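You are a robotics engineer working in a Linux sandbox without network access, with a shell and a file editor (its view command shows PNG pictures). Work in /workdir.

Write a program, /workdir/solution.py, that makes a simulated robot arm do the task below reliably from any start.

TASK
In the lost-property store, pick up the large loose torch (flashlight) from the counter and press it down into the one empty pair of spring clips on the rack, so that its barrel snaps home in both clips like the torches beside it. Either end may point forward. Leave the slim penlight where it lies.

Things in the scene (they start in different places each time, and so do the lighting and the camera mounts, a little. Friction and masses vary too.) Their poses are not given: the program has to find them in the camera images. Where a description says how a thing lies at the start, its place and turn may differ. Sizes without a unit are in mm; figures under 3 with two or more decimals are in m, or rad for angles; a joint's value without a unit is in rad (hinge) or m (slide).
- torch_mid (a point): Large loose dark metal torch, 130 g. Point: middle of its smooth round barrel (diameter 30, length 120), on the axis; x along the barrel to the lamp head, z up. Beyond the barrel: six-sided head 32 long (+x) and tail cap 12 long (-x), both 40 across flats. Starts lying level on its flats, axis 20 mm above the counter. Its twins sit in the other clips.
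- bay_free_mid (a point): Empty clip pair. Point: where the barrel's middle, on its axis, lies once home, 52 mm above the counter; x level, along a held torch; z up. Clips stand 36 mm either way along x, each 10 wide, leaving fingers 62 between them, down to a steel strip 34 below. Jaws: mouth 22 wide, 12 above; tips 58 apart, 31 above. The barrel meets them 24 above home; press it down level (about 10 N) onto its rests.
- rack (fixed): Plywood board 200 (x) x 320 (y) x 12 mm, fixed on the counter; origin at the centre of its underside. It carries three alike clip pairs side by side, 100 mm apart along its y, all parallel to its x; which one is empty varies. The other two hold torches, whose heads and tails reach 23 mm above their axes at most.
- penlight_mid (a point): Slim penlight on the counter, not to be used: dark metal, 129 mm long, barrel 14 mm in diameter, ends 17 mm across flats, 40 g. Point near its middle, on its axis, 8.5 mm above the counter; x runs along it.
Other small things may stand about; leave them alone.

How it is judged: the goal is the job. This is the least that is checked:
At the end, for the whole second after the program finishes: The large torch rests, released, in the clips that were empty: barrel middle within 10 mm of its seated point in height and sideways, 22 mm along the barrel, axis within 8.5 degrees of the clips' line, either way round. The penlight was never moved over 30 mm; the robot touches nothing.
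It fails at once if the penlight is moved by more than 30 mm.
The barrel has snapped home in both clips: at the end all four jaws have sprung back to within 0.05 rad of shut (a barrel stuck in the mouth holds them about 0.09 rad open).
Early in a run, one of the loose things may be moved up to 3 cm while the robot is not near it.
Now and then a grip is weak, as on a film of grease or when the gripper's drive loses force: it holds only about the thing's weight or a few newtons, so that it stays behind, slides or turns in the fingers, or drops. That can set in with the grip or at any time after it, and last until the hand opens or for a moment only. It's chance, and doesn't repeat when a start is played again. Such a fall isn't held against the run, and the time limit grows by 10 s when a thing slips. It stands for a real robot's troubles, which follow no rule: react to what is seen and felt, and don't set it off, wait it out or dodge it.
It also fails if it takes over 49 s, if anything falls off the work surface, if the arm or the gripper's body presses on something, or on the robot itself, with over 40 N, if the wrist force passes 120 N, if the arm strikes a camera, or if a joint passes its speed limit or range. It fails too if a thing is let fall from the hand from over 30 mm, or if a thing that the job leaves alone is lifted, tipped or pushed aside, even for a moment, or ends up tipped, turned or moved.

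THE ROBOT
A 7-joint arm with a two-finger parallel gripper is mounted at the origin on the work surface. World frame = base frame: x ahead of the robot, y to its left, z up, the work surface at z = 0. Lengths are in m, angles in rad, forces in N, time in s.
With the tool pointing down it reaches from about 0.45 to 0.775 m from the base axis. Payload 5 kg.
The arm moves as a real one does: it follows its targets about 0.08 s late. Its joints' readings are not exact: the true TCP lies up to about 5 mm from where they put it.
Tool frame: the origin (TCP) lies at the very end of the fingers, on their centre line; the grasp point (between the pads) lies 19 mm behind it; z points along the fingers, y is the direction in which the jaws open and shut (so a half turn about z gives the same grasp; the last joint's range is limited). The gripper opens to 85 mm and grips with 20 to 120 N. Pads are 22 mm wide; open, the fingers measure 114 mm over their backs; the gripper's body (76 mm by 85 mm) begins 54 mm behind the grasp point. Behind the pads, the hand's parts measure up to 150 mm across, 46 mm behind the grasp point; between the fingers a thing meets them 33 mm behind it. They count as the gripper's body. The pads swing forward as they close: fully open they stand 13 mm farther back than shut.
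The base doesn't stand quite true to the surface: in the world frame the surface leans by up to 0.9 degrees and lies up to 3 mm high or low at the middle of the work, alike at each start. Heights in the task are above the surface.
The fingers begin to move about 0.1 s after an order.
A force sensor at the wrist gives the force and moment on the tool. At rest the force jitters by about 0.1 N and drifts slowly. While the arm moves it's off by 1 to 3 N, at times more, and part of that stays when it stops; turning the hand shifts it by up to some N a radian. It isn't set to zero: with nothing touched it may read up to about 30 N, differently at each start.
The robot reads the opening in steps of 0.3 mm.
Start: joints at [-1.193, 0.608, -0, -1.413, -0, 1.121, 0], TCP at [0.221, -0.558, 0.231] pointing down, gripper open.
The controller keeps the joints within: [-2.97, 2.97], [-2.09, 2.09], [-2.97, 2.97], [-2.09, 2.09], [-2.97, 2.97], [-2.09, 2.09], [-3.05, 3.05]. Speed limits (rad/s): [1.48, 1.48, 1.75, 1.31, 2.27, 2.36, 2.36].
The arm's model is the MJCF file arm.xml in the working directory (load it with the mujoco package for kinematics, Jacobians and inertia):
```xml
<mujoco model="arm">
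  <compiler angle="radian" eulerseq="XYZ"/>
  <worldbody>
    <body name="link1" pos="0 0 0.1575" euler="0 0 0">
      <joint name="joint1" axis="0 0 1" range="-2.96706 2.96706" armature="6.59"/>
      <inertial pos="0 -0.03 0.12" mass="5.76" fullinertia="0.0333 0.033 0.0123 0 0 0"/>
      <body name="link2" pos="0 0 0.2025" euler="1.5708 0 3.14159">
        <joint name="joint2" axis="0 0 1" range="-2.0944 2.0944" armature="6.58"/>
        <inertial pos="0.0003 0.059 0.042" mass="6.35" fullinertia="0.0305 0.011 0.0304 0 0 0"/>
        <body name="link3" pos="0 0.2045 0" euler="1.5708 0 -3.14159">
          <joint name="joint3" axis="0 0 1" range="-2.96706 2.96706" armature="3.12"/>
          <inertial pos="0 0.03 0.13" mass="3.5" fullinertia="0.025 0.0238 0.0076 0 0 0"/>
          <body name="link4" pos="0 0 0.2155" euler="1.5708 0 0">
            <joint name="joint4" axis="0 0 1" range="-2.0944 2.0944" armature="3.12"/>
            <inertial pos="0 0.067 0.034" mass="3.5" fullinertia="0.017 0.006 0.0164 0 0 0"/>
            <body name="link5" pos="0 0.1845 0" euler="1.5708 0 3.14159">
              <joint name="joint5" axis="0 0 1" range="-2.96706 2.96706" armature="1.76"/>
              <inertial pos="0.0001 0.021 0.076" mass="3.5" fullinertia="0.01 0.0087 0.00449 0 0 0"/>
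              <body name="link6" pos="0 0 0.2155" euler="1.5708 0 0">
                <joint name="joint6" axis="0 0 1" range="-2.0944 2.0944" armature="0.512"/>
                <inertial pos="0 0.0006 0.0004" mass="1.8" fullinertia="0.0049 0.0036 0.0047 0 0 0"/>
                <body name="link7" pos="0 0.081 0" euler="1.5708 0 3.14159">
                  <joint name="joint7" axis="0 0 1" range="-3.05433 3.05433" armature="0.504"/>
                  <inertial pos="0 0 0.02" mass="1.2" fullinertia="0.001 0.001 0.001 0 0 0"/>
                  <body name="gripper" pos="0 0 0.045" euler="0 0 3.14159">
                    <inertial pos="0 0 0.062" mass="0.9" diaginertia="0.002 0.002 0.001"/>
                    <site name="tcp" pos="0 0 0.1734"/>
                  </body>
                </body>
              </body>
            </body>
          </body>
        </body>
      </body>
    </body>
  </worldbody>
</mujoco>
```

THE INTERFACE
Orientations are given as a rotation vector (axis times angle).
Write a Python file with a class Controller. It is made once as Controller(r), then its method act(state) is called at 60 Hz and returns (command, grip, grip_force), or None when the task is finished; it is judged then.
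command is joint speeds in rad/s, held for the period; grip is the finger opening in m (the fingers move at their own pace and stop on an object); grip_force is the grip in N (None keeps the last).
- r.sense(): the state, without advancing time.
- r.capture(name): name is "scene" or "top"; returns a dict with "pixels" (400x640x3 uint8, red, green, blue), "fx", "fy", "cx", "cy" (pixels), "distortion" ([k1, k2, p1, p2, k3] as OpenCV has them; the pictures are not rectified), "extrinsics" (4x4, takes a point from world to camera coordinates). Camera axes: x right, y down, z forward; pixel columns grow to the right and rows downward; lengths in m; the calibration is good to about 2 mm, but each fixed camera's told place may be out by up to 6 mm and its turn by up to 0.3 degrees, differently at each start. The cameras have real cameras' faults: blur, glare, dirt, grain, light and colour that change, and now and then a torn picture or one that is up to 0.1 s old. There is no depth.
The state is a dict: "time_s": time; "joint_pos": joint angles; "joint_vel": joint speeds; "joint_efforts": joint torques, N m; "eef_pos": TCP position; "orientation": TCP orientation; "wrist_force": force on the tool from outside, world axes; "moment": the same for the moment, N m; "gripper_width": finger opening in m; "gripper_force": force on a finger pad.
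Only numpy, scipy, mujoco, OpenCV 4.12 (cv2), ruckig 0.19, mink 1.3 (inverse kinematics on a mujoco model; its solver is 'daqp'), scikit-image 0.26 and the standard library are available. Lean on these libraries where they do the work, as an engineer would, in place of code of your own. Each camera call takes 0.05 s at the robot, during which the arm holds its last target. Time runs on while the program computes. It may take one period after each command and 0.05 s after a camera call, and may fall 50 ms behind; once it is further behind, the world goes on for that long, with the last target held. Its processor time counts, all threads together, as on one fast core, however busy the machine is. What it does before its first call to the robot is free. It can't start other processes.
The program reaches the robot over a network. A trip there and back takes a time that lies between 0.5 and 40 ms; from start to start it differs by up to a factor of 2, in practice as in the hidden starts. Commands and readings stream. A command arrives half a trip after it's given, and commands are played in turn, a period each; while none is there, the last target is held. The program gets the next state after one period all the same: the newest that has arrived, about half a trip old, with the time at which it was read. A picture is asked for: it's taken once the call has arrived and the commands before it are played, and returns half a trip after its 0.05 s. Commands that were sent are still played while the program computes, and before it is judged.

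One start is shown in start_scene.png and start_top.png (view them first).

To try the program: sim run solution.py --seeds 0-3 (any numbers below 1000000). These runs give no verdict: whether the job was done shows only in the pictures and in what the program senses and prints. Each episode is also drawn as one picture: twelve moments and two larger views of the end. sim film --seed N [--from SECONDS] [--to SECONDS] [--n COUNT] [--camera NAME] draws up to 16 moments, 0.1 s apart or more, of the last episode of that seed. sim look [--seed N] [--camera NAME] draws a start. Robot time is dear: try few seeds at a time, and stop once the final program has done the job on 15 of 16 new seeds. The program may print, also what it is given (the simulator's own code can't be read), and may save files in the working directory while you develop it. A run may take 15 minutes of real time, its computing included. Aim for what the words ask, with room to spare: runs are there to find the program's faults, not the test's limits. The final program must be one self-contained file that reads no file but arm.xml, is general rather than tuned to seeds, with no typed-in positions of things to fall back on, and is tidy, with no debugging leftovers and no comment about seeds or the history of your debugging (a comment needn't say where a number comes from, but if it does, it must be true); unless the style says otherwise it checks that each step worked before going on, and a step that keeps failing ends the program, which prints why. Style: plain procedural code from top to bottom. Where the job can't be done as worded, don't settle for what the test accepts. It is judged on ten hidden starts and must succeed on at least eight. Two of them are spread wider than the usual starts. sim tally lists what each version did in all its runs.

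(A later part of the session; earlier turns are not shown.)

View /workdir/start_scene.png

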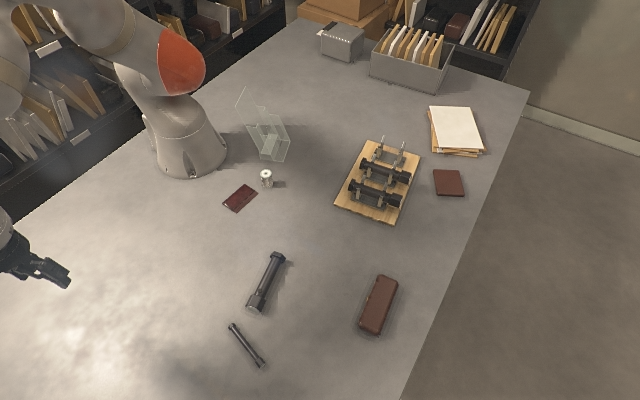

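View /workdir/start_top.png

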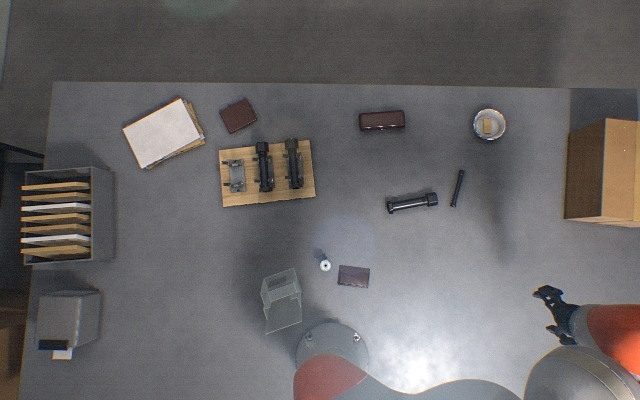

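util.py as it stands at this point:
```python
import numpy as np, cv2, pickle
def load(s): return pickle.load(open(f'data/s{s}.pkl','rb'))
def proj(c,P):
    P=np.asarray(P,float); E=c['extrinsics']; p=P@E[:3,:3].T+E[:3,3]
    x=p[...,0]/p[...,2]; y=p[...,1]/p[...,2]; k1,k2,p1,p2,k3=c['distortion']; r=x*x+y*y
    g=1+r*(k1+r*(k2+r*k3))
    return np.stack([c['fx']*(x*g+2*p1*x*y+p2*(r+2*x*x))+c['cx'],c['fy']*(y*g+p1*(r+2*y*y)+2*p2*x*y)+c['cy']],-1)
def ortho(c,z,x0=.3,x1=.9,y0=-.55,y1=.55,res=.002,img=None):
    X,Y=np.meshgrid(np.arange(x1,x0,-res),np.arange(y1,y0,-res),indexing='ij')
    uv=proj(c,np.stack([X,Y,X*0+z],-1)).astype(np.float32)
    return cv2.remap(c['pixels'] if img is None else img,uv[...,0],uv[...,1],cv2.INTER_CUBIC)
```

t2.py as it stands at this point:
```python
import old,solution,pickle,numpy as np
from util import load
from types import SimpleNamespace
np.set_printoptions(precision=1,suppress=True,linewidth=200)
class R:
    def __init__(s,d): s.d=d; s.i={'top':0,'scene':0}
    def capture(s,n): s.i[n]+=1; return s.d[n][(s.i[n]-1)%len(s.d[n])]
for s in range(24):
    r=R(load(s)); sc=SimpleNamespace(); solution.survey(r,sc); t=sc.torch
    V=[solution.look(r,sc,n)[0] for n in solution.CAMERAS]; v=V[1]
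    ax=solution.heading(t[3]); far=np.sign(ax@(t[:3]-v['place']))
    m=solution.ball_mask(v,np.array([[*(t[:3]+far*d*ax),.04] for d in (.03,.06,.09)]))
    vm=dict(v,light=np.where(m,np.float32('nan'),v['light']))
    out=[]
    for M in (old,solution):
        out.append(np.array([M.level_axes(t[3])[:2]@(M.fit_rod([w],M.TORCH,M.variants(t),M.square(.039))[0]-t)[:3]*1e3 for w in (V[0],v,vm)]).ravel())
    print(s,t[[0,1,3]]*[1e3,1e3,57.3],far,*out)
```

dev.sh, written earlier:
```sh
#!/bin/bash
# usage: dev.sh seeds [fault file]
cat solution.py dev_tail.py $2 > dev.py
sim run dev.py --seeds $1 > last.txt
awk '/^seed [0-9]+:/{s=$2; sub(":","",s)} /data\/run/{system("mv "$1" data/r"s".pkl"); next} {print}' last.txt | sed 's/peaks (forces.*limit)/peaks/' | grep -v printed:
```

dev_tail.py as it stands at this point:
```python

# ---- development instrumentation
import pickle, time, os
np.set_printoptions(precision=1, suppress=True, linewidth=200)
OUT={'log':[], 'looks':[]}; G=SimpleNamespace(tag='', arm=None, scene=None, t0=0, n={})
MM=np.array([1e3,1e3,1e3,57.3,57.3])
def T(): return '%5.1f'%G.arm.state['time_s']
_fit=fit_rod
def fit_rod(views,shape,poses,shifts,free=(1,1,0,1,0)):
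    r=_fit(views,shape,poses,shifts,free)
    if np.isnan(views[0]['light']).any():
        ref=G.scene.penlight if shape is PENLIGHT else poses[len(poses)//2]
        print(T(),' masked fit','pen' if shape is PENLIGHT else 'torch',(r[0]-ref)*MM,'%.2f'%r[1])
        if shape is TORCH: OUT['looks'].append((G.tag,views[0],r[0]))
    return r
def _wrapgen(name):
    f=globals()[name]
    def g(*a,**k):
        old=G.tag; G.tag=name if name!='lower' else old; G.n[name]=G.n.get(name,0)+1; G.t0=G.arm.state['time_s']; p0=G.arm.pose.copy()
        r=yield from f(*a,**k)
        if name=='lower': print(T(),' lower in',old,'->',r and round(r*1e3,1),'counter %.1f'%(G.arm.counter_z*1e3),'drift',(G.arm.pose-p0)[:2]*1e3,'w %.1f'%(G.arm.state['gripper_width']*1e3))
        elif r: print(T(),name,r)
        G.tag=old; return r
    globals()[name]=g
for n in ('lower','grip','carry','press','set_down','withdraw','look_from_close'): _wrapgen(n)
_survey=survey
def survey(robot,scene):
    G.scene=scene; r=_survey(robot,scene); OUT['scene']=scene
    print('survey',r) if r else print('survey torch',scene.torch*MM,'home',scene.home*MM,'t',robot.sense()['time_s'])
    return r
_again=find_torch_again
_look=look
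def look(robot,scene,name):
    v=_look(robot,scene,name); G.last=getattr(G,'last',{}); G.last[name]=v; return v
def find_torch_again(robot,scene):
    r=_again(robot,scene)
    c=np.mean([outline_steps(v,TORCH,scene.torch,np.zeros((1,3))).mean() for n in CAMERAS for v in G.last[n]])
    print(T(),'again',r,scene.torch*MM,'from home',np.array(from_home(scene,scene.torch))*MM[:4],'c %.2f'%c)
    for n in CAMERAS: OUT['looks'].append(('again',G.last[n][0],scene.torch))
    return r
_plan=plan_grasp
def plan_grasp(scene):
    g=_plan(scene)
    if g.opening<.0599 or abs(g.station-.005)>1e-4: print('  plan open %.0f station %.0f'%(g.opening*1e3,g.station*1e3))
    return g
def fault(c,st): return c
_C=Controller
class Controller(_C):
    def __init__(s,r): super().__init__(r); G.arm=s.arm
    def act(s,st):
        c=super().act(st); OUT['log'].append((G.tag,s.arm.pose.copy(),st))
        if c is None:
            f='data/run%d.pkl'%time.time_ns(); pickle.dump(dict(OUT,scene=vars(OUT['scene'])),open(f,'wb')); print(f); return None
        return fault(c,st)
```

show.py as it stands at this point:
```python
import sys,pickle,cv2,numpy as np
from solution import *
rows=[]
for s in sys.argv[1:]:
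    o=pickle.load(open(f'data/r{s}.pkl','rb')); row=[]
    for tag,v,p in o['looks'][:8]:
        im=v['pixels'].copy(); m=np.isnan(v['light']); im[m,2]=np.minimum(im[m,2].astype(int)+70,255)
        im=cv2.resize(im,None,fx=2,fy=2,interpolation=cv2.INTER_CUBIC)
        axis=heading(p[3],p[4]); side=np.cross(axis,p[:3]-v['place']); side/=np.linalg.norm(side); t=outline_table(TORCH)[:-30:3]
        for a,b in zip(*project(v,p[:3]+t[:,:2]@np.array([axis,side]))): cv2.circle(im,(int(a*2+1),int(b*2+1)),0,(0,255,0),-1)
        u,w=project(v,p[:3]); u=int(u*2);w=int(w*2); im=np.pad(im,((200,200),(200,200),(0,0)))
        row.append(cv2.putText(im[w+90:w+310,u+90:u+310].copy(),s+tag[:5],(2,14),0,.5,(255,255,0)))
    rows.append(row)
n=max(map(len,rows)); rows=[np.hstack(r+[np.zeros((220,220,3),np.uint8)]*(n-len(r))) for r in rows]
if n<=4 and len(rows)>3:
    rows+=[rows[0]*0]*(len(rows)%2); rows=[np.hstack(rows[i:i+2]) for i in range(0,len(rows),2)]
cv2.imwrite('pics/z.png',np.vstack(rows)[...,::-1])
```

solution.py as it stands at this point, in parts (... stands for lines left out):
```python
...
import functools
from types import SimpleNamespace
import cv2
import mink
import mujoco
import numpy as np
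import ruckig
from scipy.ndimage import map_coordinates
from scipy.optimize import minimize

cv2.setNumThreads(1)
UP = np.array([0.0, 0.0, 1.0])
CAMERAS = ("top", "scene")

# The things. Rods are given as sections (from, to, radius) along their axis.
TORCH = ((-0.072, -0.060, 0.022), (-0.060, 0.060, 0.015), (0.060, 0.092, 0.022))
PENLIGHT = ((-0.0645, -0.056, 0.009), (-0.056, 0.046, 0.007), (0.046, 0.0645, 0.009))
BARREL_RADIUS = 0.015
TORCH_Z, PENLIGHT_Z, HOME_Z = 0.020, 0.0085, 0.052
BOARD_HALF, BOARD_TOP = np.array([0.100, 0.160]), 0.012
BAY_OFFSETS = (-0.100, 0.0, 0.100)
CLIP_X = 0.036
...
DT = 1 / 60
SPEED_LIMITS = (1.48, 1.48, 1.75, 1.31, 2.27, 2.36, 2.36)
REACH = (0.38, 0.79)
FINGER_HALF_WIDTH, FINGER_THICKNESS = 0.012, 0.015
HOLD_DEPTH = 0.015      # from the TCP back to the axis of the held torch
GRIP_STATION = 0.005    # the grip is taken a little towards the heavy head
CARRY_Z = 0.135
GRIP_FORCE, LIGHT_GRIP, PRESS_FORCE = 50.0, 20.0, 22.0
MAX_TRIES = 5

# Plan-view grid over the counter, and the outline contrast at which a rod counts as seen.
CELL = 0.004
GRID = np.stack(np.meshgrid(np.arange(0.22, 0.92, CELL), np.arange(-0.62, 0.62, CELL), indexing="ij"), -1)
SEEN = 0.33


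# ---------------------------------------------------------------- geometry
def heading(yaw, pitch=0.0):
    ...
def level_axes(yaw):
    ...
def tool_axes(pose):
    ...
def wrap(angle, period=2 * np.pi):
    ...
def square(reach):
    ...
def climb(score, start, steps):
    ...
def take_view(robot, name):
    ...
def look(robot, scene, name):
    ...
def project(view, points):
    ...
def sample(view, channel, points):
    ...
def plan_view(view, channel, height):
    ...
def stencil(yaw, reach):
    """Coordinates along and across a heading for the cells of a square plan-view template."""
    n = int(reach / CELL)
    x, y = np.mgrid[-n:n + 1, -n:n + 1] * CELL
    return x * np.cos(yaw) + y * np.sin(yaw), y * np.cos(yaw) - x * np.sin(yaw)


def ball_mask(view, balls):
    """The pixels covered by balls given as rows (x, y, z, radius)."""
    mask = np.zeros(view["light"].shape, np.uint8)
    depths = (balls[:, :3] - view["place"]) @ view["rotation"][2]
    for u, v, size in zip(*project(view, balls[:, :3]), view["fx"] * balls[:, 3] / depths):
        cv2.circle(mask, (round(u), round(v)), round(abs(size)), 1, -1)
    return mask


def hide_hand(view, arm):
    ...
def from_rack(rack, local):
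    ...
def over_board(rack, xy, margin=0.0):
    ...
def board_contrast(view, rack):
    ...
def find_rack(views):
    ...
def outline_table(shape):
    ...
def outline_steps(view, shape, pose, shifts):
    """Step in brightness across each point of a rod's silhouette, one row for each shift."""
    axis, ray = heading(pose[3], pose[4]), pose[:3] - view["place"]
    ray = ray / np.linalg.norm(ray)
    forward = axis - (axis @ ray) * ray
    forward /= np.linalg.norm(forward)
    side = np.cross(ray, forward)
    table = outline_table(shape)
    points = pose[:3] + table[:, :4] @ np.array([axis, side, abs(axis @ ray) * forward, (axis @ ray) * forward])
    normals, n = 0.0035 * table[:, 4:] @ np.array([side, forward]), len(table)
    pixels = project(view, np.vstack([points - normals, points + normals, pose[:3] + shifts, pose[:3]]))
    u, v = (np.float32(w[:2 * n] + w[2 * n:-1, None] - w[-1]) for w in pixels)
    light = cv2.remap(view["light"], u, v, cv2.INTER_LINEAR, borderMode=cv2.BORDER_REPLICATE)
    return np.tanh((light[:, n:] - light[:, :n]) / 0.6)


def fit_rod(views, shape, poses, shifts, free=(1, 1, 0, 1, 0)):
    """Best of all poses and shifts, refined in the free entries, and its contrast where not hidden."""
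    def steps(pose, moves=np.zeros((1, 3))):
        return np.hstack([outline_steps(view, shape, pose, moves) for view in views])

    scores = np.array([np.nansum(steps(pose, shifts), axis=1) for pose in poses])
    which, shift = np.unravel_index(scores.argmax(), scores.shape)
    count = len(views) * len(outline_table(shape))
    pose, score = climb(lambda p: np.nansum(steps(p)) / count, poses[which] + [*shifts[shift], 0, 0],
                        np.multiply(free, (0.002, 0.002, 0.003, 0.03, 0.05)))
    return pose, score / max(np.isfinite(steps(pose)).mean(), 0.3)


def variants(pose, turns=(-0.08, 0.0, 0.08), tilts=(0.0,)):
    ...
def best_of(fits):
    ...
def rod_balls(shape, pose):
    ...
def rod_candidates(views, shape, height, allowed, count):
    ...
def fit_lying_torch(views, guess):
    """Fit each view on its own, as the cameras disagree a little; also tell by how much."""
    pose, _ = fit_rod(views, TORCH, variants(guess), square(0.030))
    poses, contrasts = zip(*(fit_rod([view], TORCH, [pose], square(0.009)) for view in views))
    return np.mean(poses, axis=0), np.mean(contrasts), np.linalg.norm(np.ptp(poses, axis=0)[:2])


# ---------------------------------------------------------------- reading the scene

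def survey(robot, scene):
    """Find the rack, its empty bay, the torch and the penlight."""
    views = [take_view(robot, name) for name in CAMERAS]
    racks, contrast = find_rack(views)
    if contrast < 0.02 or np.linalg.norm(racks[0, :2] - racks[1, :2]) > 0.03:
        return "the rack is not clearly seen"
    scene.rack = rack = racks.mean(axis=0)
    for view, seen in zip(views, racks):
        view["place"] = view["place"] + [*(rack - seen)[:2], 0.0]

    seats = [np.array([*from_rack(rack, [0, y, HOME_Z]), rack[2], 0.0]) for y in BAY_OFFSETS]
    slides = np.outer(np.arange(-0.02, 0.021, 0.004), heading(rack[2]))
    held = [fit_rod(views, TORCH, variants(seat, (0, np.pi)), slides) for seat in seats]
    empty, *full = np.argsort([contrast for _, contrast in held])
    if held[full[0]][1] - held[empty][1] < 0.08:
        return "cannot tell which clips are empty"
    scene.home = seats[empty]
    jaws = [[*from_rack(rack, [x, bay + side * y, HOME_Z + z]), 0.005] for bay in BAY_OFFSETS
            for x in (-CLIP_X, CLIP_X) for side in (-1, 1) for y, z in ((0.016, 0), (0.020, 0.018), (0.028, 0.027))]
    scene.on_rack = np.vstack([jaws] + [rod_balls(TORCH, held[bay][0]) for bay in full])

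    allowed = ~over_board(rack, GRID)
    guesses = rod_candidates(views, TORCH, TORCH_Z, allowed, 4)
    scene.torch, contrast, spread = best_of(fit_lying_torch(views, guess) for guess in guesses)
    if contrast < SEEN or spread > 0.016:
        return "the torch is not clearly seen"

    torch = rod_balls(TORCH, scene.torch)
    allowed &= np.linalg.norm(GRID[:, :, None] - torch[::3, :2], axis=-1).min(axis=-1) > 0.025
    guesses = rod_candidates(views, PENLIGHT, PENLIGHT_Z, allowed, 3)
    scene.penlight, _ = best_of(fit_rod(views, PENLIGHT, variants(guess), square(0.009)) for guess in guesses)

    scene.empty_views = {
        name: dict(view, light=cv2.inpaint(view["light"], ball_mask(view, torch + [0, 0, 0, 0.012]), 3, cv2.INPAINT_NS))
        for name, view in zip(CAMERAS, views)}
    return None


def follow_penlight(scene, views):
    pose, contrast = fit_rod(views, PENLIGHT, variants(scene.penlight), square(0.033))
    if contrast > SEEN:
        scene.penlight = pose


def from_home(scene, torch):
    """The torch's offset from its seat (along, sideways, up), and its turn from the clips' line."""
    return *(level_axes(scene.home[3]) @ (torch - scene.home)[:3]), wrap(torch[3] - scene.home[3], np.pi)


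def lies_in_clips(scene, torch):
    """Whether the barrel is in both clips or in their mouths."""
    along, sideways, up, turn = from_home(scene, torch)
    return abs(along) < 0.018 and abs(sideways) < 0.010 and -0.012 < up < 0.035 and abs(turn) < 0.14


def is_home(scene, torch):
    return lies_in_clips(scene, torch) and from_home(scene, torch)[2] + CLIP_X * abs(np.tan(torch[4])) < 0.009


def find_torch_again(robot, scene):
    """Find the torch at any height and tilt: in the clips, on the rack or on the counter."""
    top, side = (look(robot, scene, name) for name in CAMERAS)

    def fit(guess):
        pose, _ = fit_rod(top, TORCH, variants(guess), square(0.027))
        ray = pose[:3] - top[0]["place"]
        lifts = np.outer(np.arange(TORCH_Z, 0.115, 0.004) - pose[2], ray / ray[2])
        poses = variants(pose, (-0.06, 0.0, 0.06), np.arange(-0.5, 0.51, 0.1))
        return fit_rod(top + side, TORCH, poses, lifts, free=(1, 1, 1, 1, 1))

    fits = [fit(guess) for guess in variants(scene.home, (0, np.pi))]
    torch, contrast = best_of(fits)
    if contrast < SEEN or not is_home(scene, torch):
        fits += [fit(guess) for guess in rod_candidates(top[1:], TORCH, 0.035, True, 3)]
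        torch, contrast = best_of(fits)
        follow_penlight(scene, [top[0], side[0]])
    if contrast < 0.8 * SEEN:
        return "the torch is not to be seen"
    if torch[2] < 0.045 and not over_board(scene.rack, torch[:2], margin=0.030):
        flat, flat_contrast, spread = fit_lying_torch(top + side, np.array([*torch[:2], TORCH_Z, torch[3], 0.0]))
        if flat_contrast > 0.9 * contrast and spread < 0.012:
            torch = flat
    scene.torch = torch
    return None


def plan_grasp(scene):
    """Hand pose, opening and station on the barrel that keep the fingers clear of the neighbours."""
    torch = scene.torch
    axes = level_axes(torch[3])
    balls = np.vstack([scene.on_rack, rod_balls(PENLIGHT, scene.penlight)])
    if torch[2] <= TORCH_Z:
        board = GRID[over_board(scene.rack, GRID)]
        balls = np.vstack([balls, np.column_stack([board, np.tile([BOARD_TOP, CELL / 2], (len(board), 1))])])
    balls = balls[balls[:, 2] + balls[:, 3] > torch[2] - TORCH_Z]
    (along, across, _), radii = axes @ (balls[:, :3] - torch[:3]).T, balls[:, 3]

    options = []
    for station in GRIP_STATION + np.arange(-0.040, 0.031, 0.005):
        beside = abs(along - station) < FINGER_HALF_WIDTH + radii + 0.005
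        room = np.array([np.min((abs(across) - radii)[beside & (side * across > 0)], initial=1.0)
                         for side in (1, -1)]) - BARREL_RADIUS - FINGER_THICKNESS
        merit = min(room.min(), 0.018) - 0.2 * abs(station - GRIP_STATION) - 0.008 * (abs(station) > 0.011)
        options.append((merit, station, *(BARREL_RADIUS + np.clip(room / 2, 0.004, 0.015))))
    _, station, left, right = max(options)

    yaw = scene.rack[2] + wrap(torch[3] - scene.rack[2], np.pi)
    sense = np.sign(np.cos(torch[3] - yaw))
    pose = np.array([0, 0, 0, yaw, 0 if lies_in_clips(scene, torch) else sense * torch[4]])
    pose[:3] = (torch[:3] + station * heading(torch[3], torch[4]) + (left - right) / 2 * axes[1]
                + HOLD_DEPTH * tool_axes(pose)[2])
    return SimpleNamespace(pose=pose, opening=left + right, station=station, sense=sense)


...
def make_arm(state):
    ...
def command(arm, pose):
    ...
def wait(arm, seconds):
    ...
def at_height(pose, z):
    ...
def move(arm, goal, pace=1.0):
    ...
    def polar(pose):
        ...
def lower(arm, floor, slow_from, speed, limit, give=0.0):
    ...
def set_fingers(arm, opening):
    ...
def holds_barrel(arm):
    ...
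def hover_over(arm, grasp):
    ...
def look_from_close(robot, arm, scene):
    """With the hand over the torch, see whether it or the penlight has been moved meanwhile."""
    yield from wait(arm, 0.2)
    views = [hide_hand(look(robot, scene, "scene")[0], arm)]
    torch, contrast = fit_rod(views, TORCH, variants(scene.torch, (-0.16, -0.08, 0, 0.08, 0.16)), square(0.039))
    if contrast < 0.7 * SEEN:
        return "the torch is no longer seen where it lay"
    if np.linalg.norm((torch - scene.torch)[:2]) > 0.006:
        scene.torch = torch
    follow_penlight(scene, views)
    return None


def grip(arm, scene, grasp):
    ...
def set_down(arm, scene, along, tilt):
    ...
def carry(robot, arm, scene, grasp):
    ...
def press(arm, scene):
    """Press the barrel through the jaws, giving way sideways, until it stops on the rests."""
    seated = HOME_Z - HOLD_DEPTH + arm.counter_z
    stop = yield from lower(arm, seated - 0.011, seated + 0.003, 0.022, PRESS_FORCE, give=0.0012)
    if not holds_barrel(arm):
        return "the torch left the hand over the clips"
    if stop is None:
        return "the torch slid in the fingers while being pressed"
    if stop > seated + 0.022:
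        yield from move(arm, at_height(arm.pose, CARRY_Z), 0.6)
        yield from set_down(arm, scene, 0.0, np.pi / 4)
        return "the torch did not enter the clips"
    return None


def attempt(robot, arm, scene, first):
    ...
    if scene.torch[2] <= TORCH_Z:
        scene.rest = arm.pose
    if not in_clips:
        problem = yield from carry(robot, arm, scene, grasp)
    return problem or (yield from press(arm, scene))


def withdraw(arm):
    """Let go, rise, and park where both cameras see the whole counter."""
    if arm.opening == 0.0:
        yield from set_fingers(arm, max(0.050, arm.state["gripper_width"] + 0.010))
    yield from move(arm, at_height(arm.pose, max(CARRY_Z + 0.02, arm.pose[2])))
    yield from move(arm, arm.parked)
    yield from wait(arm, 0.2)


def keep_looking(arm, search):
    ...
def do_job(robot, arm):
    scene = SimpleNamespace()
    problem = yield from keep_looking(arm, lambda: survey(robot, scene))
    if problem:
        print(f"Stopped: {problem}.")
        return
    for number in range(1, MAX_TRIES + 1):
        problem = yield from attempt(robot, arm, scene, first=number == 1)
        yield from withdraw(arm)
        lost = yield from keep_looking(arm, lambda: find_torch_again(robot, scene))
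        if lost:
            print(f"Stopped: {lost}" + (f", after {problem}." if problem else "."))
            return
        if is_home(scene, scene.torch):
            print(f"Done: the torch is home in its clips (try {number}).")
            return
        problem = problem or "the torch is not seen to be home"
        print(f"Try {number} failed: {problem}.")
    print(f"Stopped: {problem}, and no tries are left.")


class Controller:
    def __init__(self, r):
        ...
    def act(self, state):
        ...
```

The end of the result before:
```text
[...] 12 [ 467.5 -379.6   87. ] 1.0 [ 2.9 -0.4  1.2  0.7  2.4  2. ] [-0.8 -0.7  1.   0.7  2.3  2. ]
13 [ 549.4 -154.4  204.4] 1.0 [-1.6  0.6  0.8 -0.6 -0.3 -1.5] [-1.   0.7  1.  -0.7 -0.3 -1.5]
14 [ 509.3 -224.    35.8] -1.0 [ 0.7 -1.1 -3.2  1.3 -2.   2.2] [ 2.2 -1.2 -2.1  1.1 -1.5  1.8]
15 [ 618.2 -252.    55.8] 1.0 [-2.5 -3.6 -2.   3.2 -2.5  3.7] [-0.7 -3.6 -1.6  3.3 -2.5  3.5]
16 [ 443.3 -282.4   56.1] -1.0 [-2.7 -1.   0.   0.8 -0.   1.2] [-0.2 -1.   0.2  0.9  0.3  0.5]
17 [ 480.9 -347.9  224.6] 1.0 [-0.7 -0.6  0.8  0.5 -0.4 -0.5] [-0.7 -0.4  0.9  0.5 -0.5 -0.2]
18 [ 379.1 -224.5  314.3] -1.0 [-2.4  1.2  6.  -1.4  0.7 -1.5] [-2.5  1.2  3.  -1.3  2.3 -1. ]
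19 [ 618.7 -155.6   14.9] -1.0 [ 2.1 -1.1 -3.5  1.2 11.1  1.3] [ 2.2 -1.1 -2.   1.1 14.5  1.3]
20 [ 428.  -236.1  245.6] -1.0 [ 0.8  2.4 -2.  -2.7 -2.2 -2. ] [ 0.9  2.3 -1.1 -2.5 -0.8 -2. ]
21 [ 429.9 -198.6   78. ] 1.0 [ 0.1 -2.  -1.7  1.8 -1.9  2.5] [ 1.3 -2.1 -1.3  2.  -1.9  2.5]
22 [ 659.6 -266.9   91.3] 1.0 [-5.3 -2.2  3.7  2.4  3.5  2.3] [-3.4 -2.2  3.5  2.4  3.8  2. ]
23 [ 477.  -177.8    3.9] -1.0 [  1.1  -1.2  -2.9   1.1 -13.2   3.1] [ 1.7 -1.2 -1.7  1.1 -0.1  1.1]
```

```bash
cd /workdir; python - <<'E'
s=open('solution.py').read()
def rep(a,b):
    global s
    assert s.count(a)==1,a
    s=s.replace(a,b)
rep('''def ball_mask(''','''def sample_shifted(view, points, centre, shifts):
    """Brightness at points around a centre, one row for each small shift of them all."""
    n = len(points)
    u, v = (np.float32(w[:n] + w[n:-1, None] - w[-1])
            for w in project(view, np.vstack([points, centre + shifts, centre])))
    return cv2.remap(view["light"], u, v, cv2.INTER_LINEAR, borderMode=cv2.BORDER_REPLICATE)


def ball_mask(''')
a=s.index("    pixels = project(view, np.vstack([points - normals"); b=s.index("    return np.tanh((light")
s=s[:a]+"    light = sample_shifted(view, np.vstack([points - normals, points + normals]), pose[:3], shifts)\n"+s[b:]
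rep("def steps(pose, moves=np.zeros((1, 3))):","def steps(pose, moves=NO_SHIFT):")
rep('CAMERAS = (','NO_SHIFT = np.zeros((1, 3))\nCAMERAS = (')
rep('''# ---------------------------------------------------------------- reading the scene
''','''def follow_rod(before, now, shape, start):
    """Where a rod has slid to between two views, by matching its look, shadow and all; None if unseen."""
    margin = shape[0][2] + 0.012
    along, across = np.arange(shape[0][0] - 0.02, shape[-1][1] + 0.02, 0.004), np.arange(-margin, margin, 0.003)
    patch = np.stack(np.meshgrid(along, across, [0.0]), -1).reshape(-1, 3)
    template = sample_shifted(before, start[:3] + patch @ level_axes(start[3]), start[:3], NO_SHIFT)

    def correlation(pose, shifts=NO_SHIFT):
        light = sample_shifted(now, pose[:3] + patch @ level_axes(pose[3]), pose[:3], shifts)
        seen = np.isfinite(light)
        count = np.maximum(seen.sum(axis=1, keepdims=True), 1)
        a, b = (np.where(seen, image, 0) for image in (light, template))
        a, b = (seen * (image - image.sum(axis=1, keepdims=True) / count) for image in (a, b))
        match = (a * b).sum(axis=1) / np.sqrt((a * a).sum(axis=1) * (b * b).sum(axis=1) + 1e-9)
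        return match * np.minimum(seen.mean(axis=1) / 0.25, 1.0)

    poses, shifts = variants(start, (-0.15, 0.0, 0.15)), square(0.036)
    scores = np.array([correlation(pose, shifts) for pose in poses])
    which, shift = np.unravel_index(scores.argmax(), scores.shape)
    pose, match = climb(lambda p: correlation(p)[0], poses[which] + [*shifts[shift], 0, 0], (0.002, 0.002, 0, 0.05, 0))
    return pose if match > 0.6 else None


# ---------------------------------------------------------------- reading the scene
''')
rep('''    scene.empty_views = {''','''    scene.first_view, scene.first_penlight = views[1], scene.penlight
    scene.empty_views = {''')
a=s.index("def follow_penlight"); b=s.index("def from_home")
s=s[:a]+'''def follow_penlight(scene, view):
    pose = follow_rod(scene.first_view, view, PENLIGHT, scene.first_penlight)
    if pose is not None:
        scene.penlight = pose


'''+s[b:]
rep("follow_penlight(scene, [top[0], side[0]])","follow_penlight(scene, side[0])")
a=s.index("    views = [hide_hand(look(robot, scene, \"scene\")[0], arm)]"); b=s.index("def grip(")
s=s[:a]+'''    view = hide_hand(look(robot, scene, "scene")[0], arm)
    torch = follow_rod(scene.first_view, view, TORCH, scene.torch)
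    if torch is None:
        return "the torch is no longer seen where it lay"
    scene.torch = torch
    follow_penlight(scene, view)
    return None


'''+s[b:]
rep('''def is_home(scene, torch):
    return lies_in_clips(scene, torch) and from_home(scene, torch)[2] + CLIP_X * abs(np.tan(torch[4])) < 0.009
''','''def is_home(scene, torch, pressed):
    """Whether the barrel is below both mouths; the picture must be surer if no press was felt to end."""
    highest = from_home(scene, torch)[2] + CLIP_X * abs(np.tan(torch[4]))
    return lies_in_clips(scene, torch) and highest < (0.010 if pressed else 0.005)
''')
rep("abs(sideways) < 0.010 and","abs(sideways) < 0.013 and")
rep("not is_home(scene, torch):","not is_home(scene, torch, pressed=True):")
rep("if is_home(scene, scene.torch):","if is_home(scene, scene.torch, pressed=problem is None):")
rep('''        return "the torch did not enter the clips"
''','''        return "the torch did not enter the clips"
    if stop > seated + 0.005:
        return "the press stopped short"
''')
rep('''def withdraw(arm):
    """Let go, rise, and park where both cameras see the whole counter."""
''','''def let_go(arm):
''')
rep('''arm.pose[2])))
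    yield from move(arm, arm.parked)
    yield from wait(arm, 0.2)
''','''arm.pose[2])))
''')
rep('''        yield from withdraw(arm)
''','''        yield from let_go(arm)
        if problem is None and arm.state["time_s"] > LAST_LOOK_TIME:
            print(f"Done: the torch was felt to seat (try {number}); no time is left to look.")
            return
        yield from move(arm, arm.parked)
        yield from wait(arm, 0.2)
''')
rep("MAX_TRIES = 5\n","MAX_TRIES = 5\nLAST_LOOK_TIME = 42.0   # parking and looking take up to 6 s of the 49 allowed\n")
open('solution.py','w').write(s)
s=open('dev_tail.py').read()
s=s.replace("'withdraw'","'let_go'")
s=s.replace("def fault(","""_follow=follow_rod
def follow_rod(before,now,shape,start):
    global climb
    c=climb; m=[]
    def cl(*a):
        r=c(*a); m.append(r[1]); return r
    climb=cl; r=_follow(before,now,shape,start); climb=c
    print(T(),' follow','pen' if shape is PENLIGHT else 'torch',None if r is None else (r-start)*MM,'%.2f'%m[0])
    if shape is TORCH: OUT['looks'].append((G.tag,now,start if r is None else r))
    return r
def fault(""")
open('dev_tail.py','w').write(s)
E
cat > t2.py <<'E'
import solution,pickle,numpy as np,time
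from solution import *
from util import load
np.set_printoptions(precision=1,suppress=True,linewidth=200)
class R:
    def __init__(s,d): s.d=d; s.i={'top':0,'scene':0}
    def capture(s,n): s.i[n]+=1; return s.d[n][(s.i[n]-1)%len(s.d[n])]
MM=np.array([1e3,1e3,1e3,57.3,57.3])
for s in range(8):
    o=pickle.load(open(f'data/r{s}.pkl','rb')); sc=SimpleNamespace(); survey(R(load(s)),sc)
    v=dict(o['looks'][0][1],place=sc.first_view['place']); t=time.process_time()
    a=follow_rod(sc.first_view,v,TORCH,sc.torch); b=follow_rod(sc.first_view,v,PENLIGHT,sc.penlight)
    print(s,(a-sc.torch)*MM,None if b is None else (b-sc.penlight)*MM,time.process_time()-t)
E
python t2.py
```

```text
0 [ 0.3 -0.4  0.  -0.   0. ] [-0.5  1.2  0.   0.9  0. ] 0.1309771679999998
1 [-0.1  0.1  0.   0.1  0. ] [-0.2  0.1  0.   0.1  0. ] 0.10767838199999957
2 [14.  10.7  0.  -0.1  0. ] [0.9 0.9 0.  0.3 0. ] 0.10071401499999943
3 [-0.5  0.5  0.   0.   0. ] [31.4 -9.6  0.   8.   0. ] 0.07228257899999946
4 [ 0.8 -0.3  0.  -0.1  0. ] [ 0.1  0.1  0.  -0.2  0. ] 0.07759673700000036
5 [ 0.2 -0.2  0.  -0.   0. ] [ 0.6 -0.   0.  -0.1  0. ] 0.08839095599999958
6 [-0.4  0.3  0.   1.3  0. ] [ 0.1 -0.2  0.   0.2  0. ] 0.0756850490000005
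7 [-0.2  0.4  0.  -0.3  0. ] [-0.3  0.   0.   0.1  0. ] 0.09668142599999996
```

```bash
cd /workdir; python - <<'E'
s=open('solution.py').read()
def rep(a,b):
    global s
    assert s.count(a)==1,a
    s=s.replace(a,b)
rep("match > 0.6","match > 0.7")
rep("balls = np.vstack([scene.on_rack, rod_balls(PENLIGHT, scene.penlight)])","balls = np.vstack([scene.on_rack] + [rod_balls(PENLIGHT, pose) for pose in (scene.first_penlight, scene.penlight)])")
open('solution.py','w').write(s)
E
cat > f_tilt.py <<'E'
# grasp with a pitched hand on the first try, so the torch hangs tilted
_g=grip
def grip(arm,scene,grasp):
    if G.n.get('grip',0)==0:
        yield from move(arm,arm.pose+[0,0,0,0,0.45*grasp.sense]+[*(-0.007*grasp.sense*heading(arm.pose[3])),0,0])
    return (yield from _g(arm,scene,grasp))
E
cat > f_mouth.py <<'E'
# let go as soon as the barrel meets the jaws
_p=press
def press(arm,scene):
    if G.n.get('press',0)==0:
        G.n['press']=1
        yield from lower(arm,0.04,0.04,0.015,2.5,give=.001); return 'injected'
    return (yield from _p(arm,scene))
E
cat > f_rack.py <<'E'
# drop over the rack
def fault(c,st):
    sc=G.scene
    if G.tag=='carry' and G.n['carry']==1:
        y=(st['eef_pos']-[*sc.rack[:2],0])@level_axes(sc.rack[2])[1]
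        if not hasattr(G,'y'): G.y=np.random.default_rng().uniform(-.2,(sc.home[:3]-[*sc.rack[:2],0])@level_axes(sc.rack[2])[1]); G.k=0; print('drop at',G.y)
        if y>G.y and G.arm.pose[2]>.13 and abs(G.arm.pose[3]-sc.rack[2])<.01 and G.k<20:
            G.k+=1; return c[0],.045,c[2]
    return c
E
./dev.sh 8-9 f_tilt.py; ./dev.sh 10-11 f_mouth.py; ./dev.sh 12-15 f_rack.py; python show.py 8 9 10 11 12 13 14 15
```

View /workdir/pics/z.png

```text
seed 8: ran (43.48 s, 2.41 s of it while the program computed)
  peaks: {'wrist_N': 23.34, 'joint_speed': 0.8}
    survey torch [565.4 -35.3  20.  242.5   0. ] home [510.6 325.4  52.    6.2   0. ] t 1.8417
      4.4  follow torch [16.3  2.8  0.  -0.2  0. ] 0.98
      4.4  follow pen [0.5 0.9 0.  0.2 0. ] 0.90
      9.2  lower in grip -> 2.3 counter 0.0 drift [0. 0.] w 60.0
     12.9  masked fit torch [ -3.3  -4.6   0.    0.  -25.9] 0.83
     18.3  lower in set_down -> 11.9 counter 6.9 drift [0. 0.] w 28.4
     18.3 carry the torch sat badly in the hand
     21.6  follow pen [-0.1  0.1  0.   0.   0. ] 1.00
     21.6 again None [586.6 -31.9  20.  240.5   0. ] from home [  37.2 -363.4  -32.    54.4] c 0.72
    Try 1 failed: the torch sat badly in the hand.
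     28.2  lower in grip -> -0.5 counter 6.9 drift [0. 0.] w 60.0
     31.7  masked fit torch [ 7.7 -3.1  0.   0.   1.7] 0.87
     37.8  lower in press -> 38.9 counter 4.0 drift [-0.5  4.3] w 28.4
     41.6 again None [519.4 326.8  49.  186.4  -0.9] from home [ 8.9  0.4 -3.   0.2] c 0.73
    Done: the torch is home in its clips (try 2).
seed 9: ran (41.77 s, 2.34 s of it while the program computed)
  peaks: {'wrist_N': 31.23, 'joint_speed': 0.8}
    survey torch [ 526.7 -226.1   20.   240.1    0. ] home [516.  197.6  52.    6.6   0. ] t 1.8417
      4.2  follow torch [18.   6.1  0.  -0.4  0. ] 0.92
      4.2  follow pen [-0.4 -0.1  0.   0.   0. ] 0.99
      8.8  lower in grip -> 3.2 counter 0.0 drift [0. 0.] w 60.0
     12.5  masked fit torch [-10.7  -2.    0.    0.  -26.7] 0.90
     17.6  lower in set_down -> 17.3 counter 7.8 drift [0. 0.] w 29.0
     17.6 carry the torch sat badly in the hand
     20.6  follow pen [ 0.2 -0.2  0.   0.2  0. ] 0.97
     20.6 again None [ 549.  -207.6   20.   238.9    0. ] from home [ -13.9 -406.4  -32.    52.2] c 0.59
    Try 1 failed: the torch sat badly in the hand.
     27.0  lower in grip -> 0.4 counter 7.8 drift [0. 0.] w 60.0
     30.6  masked fit torch [-3.8  1.   0.   0.  -1.3] 0.72
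     36.5  lower in press -> 39.5 counter 4.9 drift [-0.3  2.5] w 28.4
     40.0 again None [505.4 201.7  52.1   6.8   1.5] from home [-10.1   5.3   0.1   0.2] c 0.52
    Done: the torch is home in its clips (try 2).
seed 8 drawn, picture: /workdir/pics/film_37_8.png
seed 9 drawn, picture: /workdir/pics/film_37_9.png
2 run
seed 10: ran (32.72 s, 2.23 s of it while the program computed)
  peaks: {'wrist_N': 24.25, 'joint_speed': 0.67}
    survey torch [ 453.4 -393.2   20.   345.9    0. ] home [599.2 286.1  52.   -8.3   0. ] t 1.7917
      3.7  follow torch [ 0.1 -0.   0.   0.1  0. ] 0.93
      3.7  follow pen [-0.1 -0.   0.  -0.2  0. ] 1.00
      7.0  lower in grip -> 1.0 counter 0.0 drift [0. 0.] w 60.0
     10.4  masked fit torch [-6.3  2.1  0.   0.  -2.2] 0.66
     15.7  lower in  -> 63.8 counter 5.5 drift [0.  0.1] w 28.4
     19.2  follow pen [0. 0. 0. 0. 0.] 1.00
     19.2 again None [601.4 286.1  75.7  -8.   -0.4] from home [ 2.1  0.4 23.7  0.3] c 0.76
    Try 1 failed: injected.
     24.9  lower in grip -> None counter 5.5 drift [0. 0.] w 60.0
     27.3  lower in press -> 42.7 counter 5.5 drift [-0. -0.] w 28.4
     30.9 again None [600.4 286.4  52.7  -8.    0.2] from home [1.1 0.5 0.7 0.3] c 0.68
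    Done: the torch is home in its clips (try 2).
seed 11: ran (32.36 s, 2.92 s of it while the program computed)
  peaks: {'wrist_N': 26.38, 'joint_speed': 0.67}
    survey torch [ 472.5 -164.8   20.   123.1    0. ] home [553.1  51.5  52.  -10.7   0. ] t 2.3
      4.6  follow torch [-0.  -0.   0.   0.5  0. ] 0.98
      4.6  follow pen [-0.5 -0.2  0.  -0.2  0. ] 0.98
      8.3  lower in grip -> -0.7 counter 0.0 drift [0. 0.] w 60.0
     11.6  masked fit torch [-2.2 -3.1  0.   0.   4.3] 0.79
     15.9  lower in  -> 67.6 counter 3.9 drift [0.  0.2] w 28.4
     19.1  follow pen [ 0.  -0.1  0.  -0.1  0. ] 1.00
     19.1 again None [553.9  50.6  77.1 168.6  -2.9] from home [ 0.9 -0.7 25.1 -0.7] c 0.58
    Try 1 failed: injected.
     24.6  lower in grip -> None counter 3.9 drift [0. 0.] w 60.0
     27.2  lower in press -> 40.2 counter 3.9 drift [0.7 3.5] w 28.4
     30.5 again None [553.7  50.4  55.8 169.   -1.4] from home [ 0.8 -1.1  3.8 -0.3] c 0.53
    Done: the torch is home in its clips (try 2).
seed 10 drawn, picture: /workdir/pics/film_39_10.png
seed 11 drawn, picture: /workdir/pics/film_39_11.png
2 run
seed 12: ran (28.9 s, 2.4 s of it while the program computed)
  peaks: {'wrist_N': 25.47, 'joint_speed': 0.67}
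    survey torch [ 467.2 -379.7   20.    86.8    0. ] home [592.7 234.2  52.   -7.4   0. ] t 1.925
      3.9  follow torch [ 0.3  0.   0.  -0.   0. ] 0.94
      3.9  follow pen [-0.1 -0.1  0.  -0.   0. ] 1.00
      7.2  lower in grip -> 1.2 counter 0.0 drift [0. 0.] w 60.0
    drop at -0.06765200007804453
     10.7  masked fit torch [5.6 0.6 0.  0.  1. ] 0.75
     12.3 carry the torch fell from the hand
     15.4  follow pen [-0.  0.  0. -0.  0.] 1.00
     15.4 again None [599.1 231.1  77.3 172.   -1.2] from home [ 6.7 -2.3 25.3 -0.6] c 0.72
    Try 1 failed: the torch fell from the hand.
     21.0  lower in grip -> None counter 5.7 drift [0. 0.] w 60.0
     23.6  lower in press -> 41.6 counter 5.7 drift [0.4 2.7] w 28.4
     27.1 again None [598.9 230.7  55.4 171.6  -2.5] from home [ 6.5 -2.7  3.4 -1. ] c 0.67
    Done: the torch is home in its clips (try 2).
seed 13: ran (49.03 s, 3.02 s of it while the program computed)
  peaks: {'wrist_N': 44.16, 'joint_speed': 0.67}
    survey torch [ 549.7 -154.3   20.   204.5    0. ] home [616.7 279.7  52.   -5.5   0. ] t 1.8583
      4.2  follow torch [ -6.4 -26.5   0.    0.1   0. ] 0.99
      4.2  follow pen [0.2 1.  0.  0.8 0. ] 0.93
      7.9  lower in grip -> 0.0 counter 0.0 drift [0. 0.] w 60.0
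    drop at -0.13191066346640318
     11.3  masked fit torch [ 2.6  1.   0.   0.  -1.1] 0.76
     12.9 carry the torch fell from the hand
     16.1  follow pen [ 0.1 -0.   0.   0.   0. ] 1.00
     16.1 again None [631.  226.3  33.2 176.   -0.4] from home [ 19.3 -51.8 -18.8   1.4] c 0.42
    Try 1 failed: the torch fell from the hand.
      plan open 49 station 10
     21.8  lower in grip -> None counter 4.6 drift [0. 0.] w 49.1
     24.5  masked fit torch [ 36.6  37.2   0.    0.  -48.9] 0.37
     28.2  lower in set_down -> 72.5 counter 4.6 drift [0. 0.] w 27.7
     28.2 carry the torch sat badly in the hand
     30.9  follow pen [ 0.1 -0.   0.  -0.   0. ] 1.00
     30.9 again None [ 580.5 -171.6   20.   196.2    0. ] from home [   6.9 -452.8  -32.    21.7] c 0.65
    Try 2 failed: the torch sat badly in the hand.
     37.4  lower in grip -> 0.2 counter 4.6 drift [0. 0.] w 60.0
     40.6  masked fit torch [ 2.7  1.   0.   0.  -0.9] 0.76
     46.4  lower in press -> 39.9 counter 4.8 drift [0.2 1.7] w 28.4
    Done: the torch was felt to seat (try 3); no time is left to look.
seed 14: ran (51.45 s, 3.03 s of it while the program computed)
  peaks: {'wrist_N': 34.14, 'joint_speed': 0.67}
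    survey torch [ 509.4 -224.    20.    35.8    0. ] home [515.  320.8  52.    8.4   0. ] t 1.5417
      3.8  follow torch [-0.4  0.1  0.  -0.1  0. ] 0.98
      3.8  follow pen [-0.   0.   0.  -0.2  0. ] 1.00
      7.2  lower in grip -> 0.2 counter 0.0 drift [0. 0.] w 60.0
    drop at -0.026838262078364455
     10.5  masked fit torch [-11.4   4.9   0.    0.   -5. ] 0.75
     12.4 carry the torch fell from the hand
     15.8  follow pen [-0.1  0.2  0.  -0.1  0. ] 0.99
     15.8 again None [528.5 277.   36.8  21.7  -1.6] from home [  6.9 -45.2 -15.2  13.3] c 0.61
    Try 1 failed: the torch fell from the hand.
      plan open 49 station -0
     21.9  lower in grip -> None counter 4.8 drift [0. 0.] w 49.1
     24.8  masked fit torch [ -1.6  -6.1   0.    0.  -32.2] 0.74
     29.9  lower in set_down -> 26.1 counter 4.8 drift [0. 0.] w 27.1
     29.9 carry the torch sat badly in the hand
     32.7  follow pen [ 0.1  0.   0.  -0.1  0. ] 1.00
     32.7 again None [ 514.4 -212.7   20.    35.     0. ] from home [ -78.6 -527.6  -32.    26.6] c 0.75
    Try 2 failed: the torch sat badly in the hand.
     39.3  lower in grip -> 0.1 counter 4.8 drift [0. 0.] w 60.0
     42.6  masked fit torch [-10.7   4.    0.    0.   -3.3] 0.74
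     48.7  lower in press -> 39.1 counter 4.6 drift [-0.1  0.4] w 28.4
    Done: the torch was felt to seat (try 3); no time is left to look.
seed 15: stopped at 49.00 s: out of time (49.0 s, 3.06 s of it while the program computed)
  peaks: {'wrist_N': 38.29, 'joint_speed': 0.78}
    survey torch [ 618.3 -252.1   20.    55.9    0. ] home [555.9 202.9  52.  -10.4   0. ] t 1.9917
      4.3  follow torch [-0.1  0.1  0.   0.1  0. ] 1.00
      4.3  follow pen [ 0.2 -0.1  0.  -0.1  0. ] 1.00
      7.6  lower in grip -> 1.4 counter 0.0 drift [0. 0.] w 60.0
    drop at -0.054915311818929
     11.2  masked fit torch [-13.4   4.2   0.    0.   -3.5] 0.67
     13.3 carry the torch fell from the hand
     16.6  follow pen [-0.   0.1  0.   0.   0. ] 1.00
     16.6 again None [618.  145.   64.9 241.3  28. ] from home [ 71.4 -45.8  12.9  71.6] c 0.56
    Try 1 failed: the torch fell from the hand.
      plan open 49 station 5
     21.7  lower in grip -> 69.5 counter 5.9 drift [0. 0.] w 49.1
     24.9  masked fit torch [  5.2 -11.    0.    0.  -19.7] 0.63
     29.4  lower in set_down -> 28.0 counter 5.9 drift [0. 0.] w 26.6
     29.4 carry the torch sat badly in the hand
     32.3  follow pen [-0.  -0.1  0.   0.   0. ] 1.00
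     32.3 again None [ 613.4 -253.    20.    55.4    0. ] from home [ 138.5 -438.2  -32.    65.8] c 0.48
    Try 2 failed: the torch sat badly in the hand.
     38.5  lower in grip -> 1.3 counter 5.9 drift [0. 0.] w 60.0
     42.1  masked fit torch [-14.1   4.4   0.    0.   -3.5] 0.66
     48.4  lower in press -> 39.9 counter 5.8 drift [0.3 1.7] w 28.4
seed 12 drawn, picture: /workdir/pics/film_43_12.png
seed 13 drawn, picture: /workdir/pics/film_43_13.png
seed 14 drawn, picture: /workdir/pics/film_43_14.png
seed 15 drawn, picture: /workdir/pics/film_43_15.png
4 run
Traceback (most recent call last):
  File "/workdir/show.py", line 5, in <module>
    o=pickle.load(open(f'data/r{s}.pkl','rb')); row=[]
                  ~~~~^^^^^^^^^^^^^^^^^^^^^^^
FileNotFoundError: [Errno 2] No such file or directory: 'data/r15.pkl'
```

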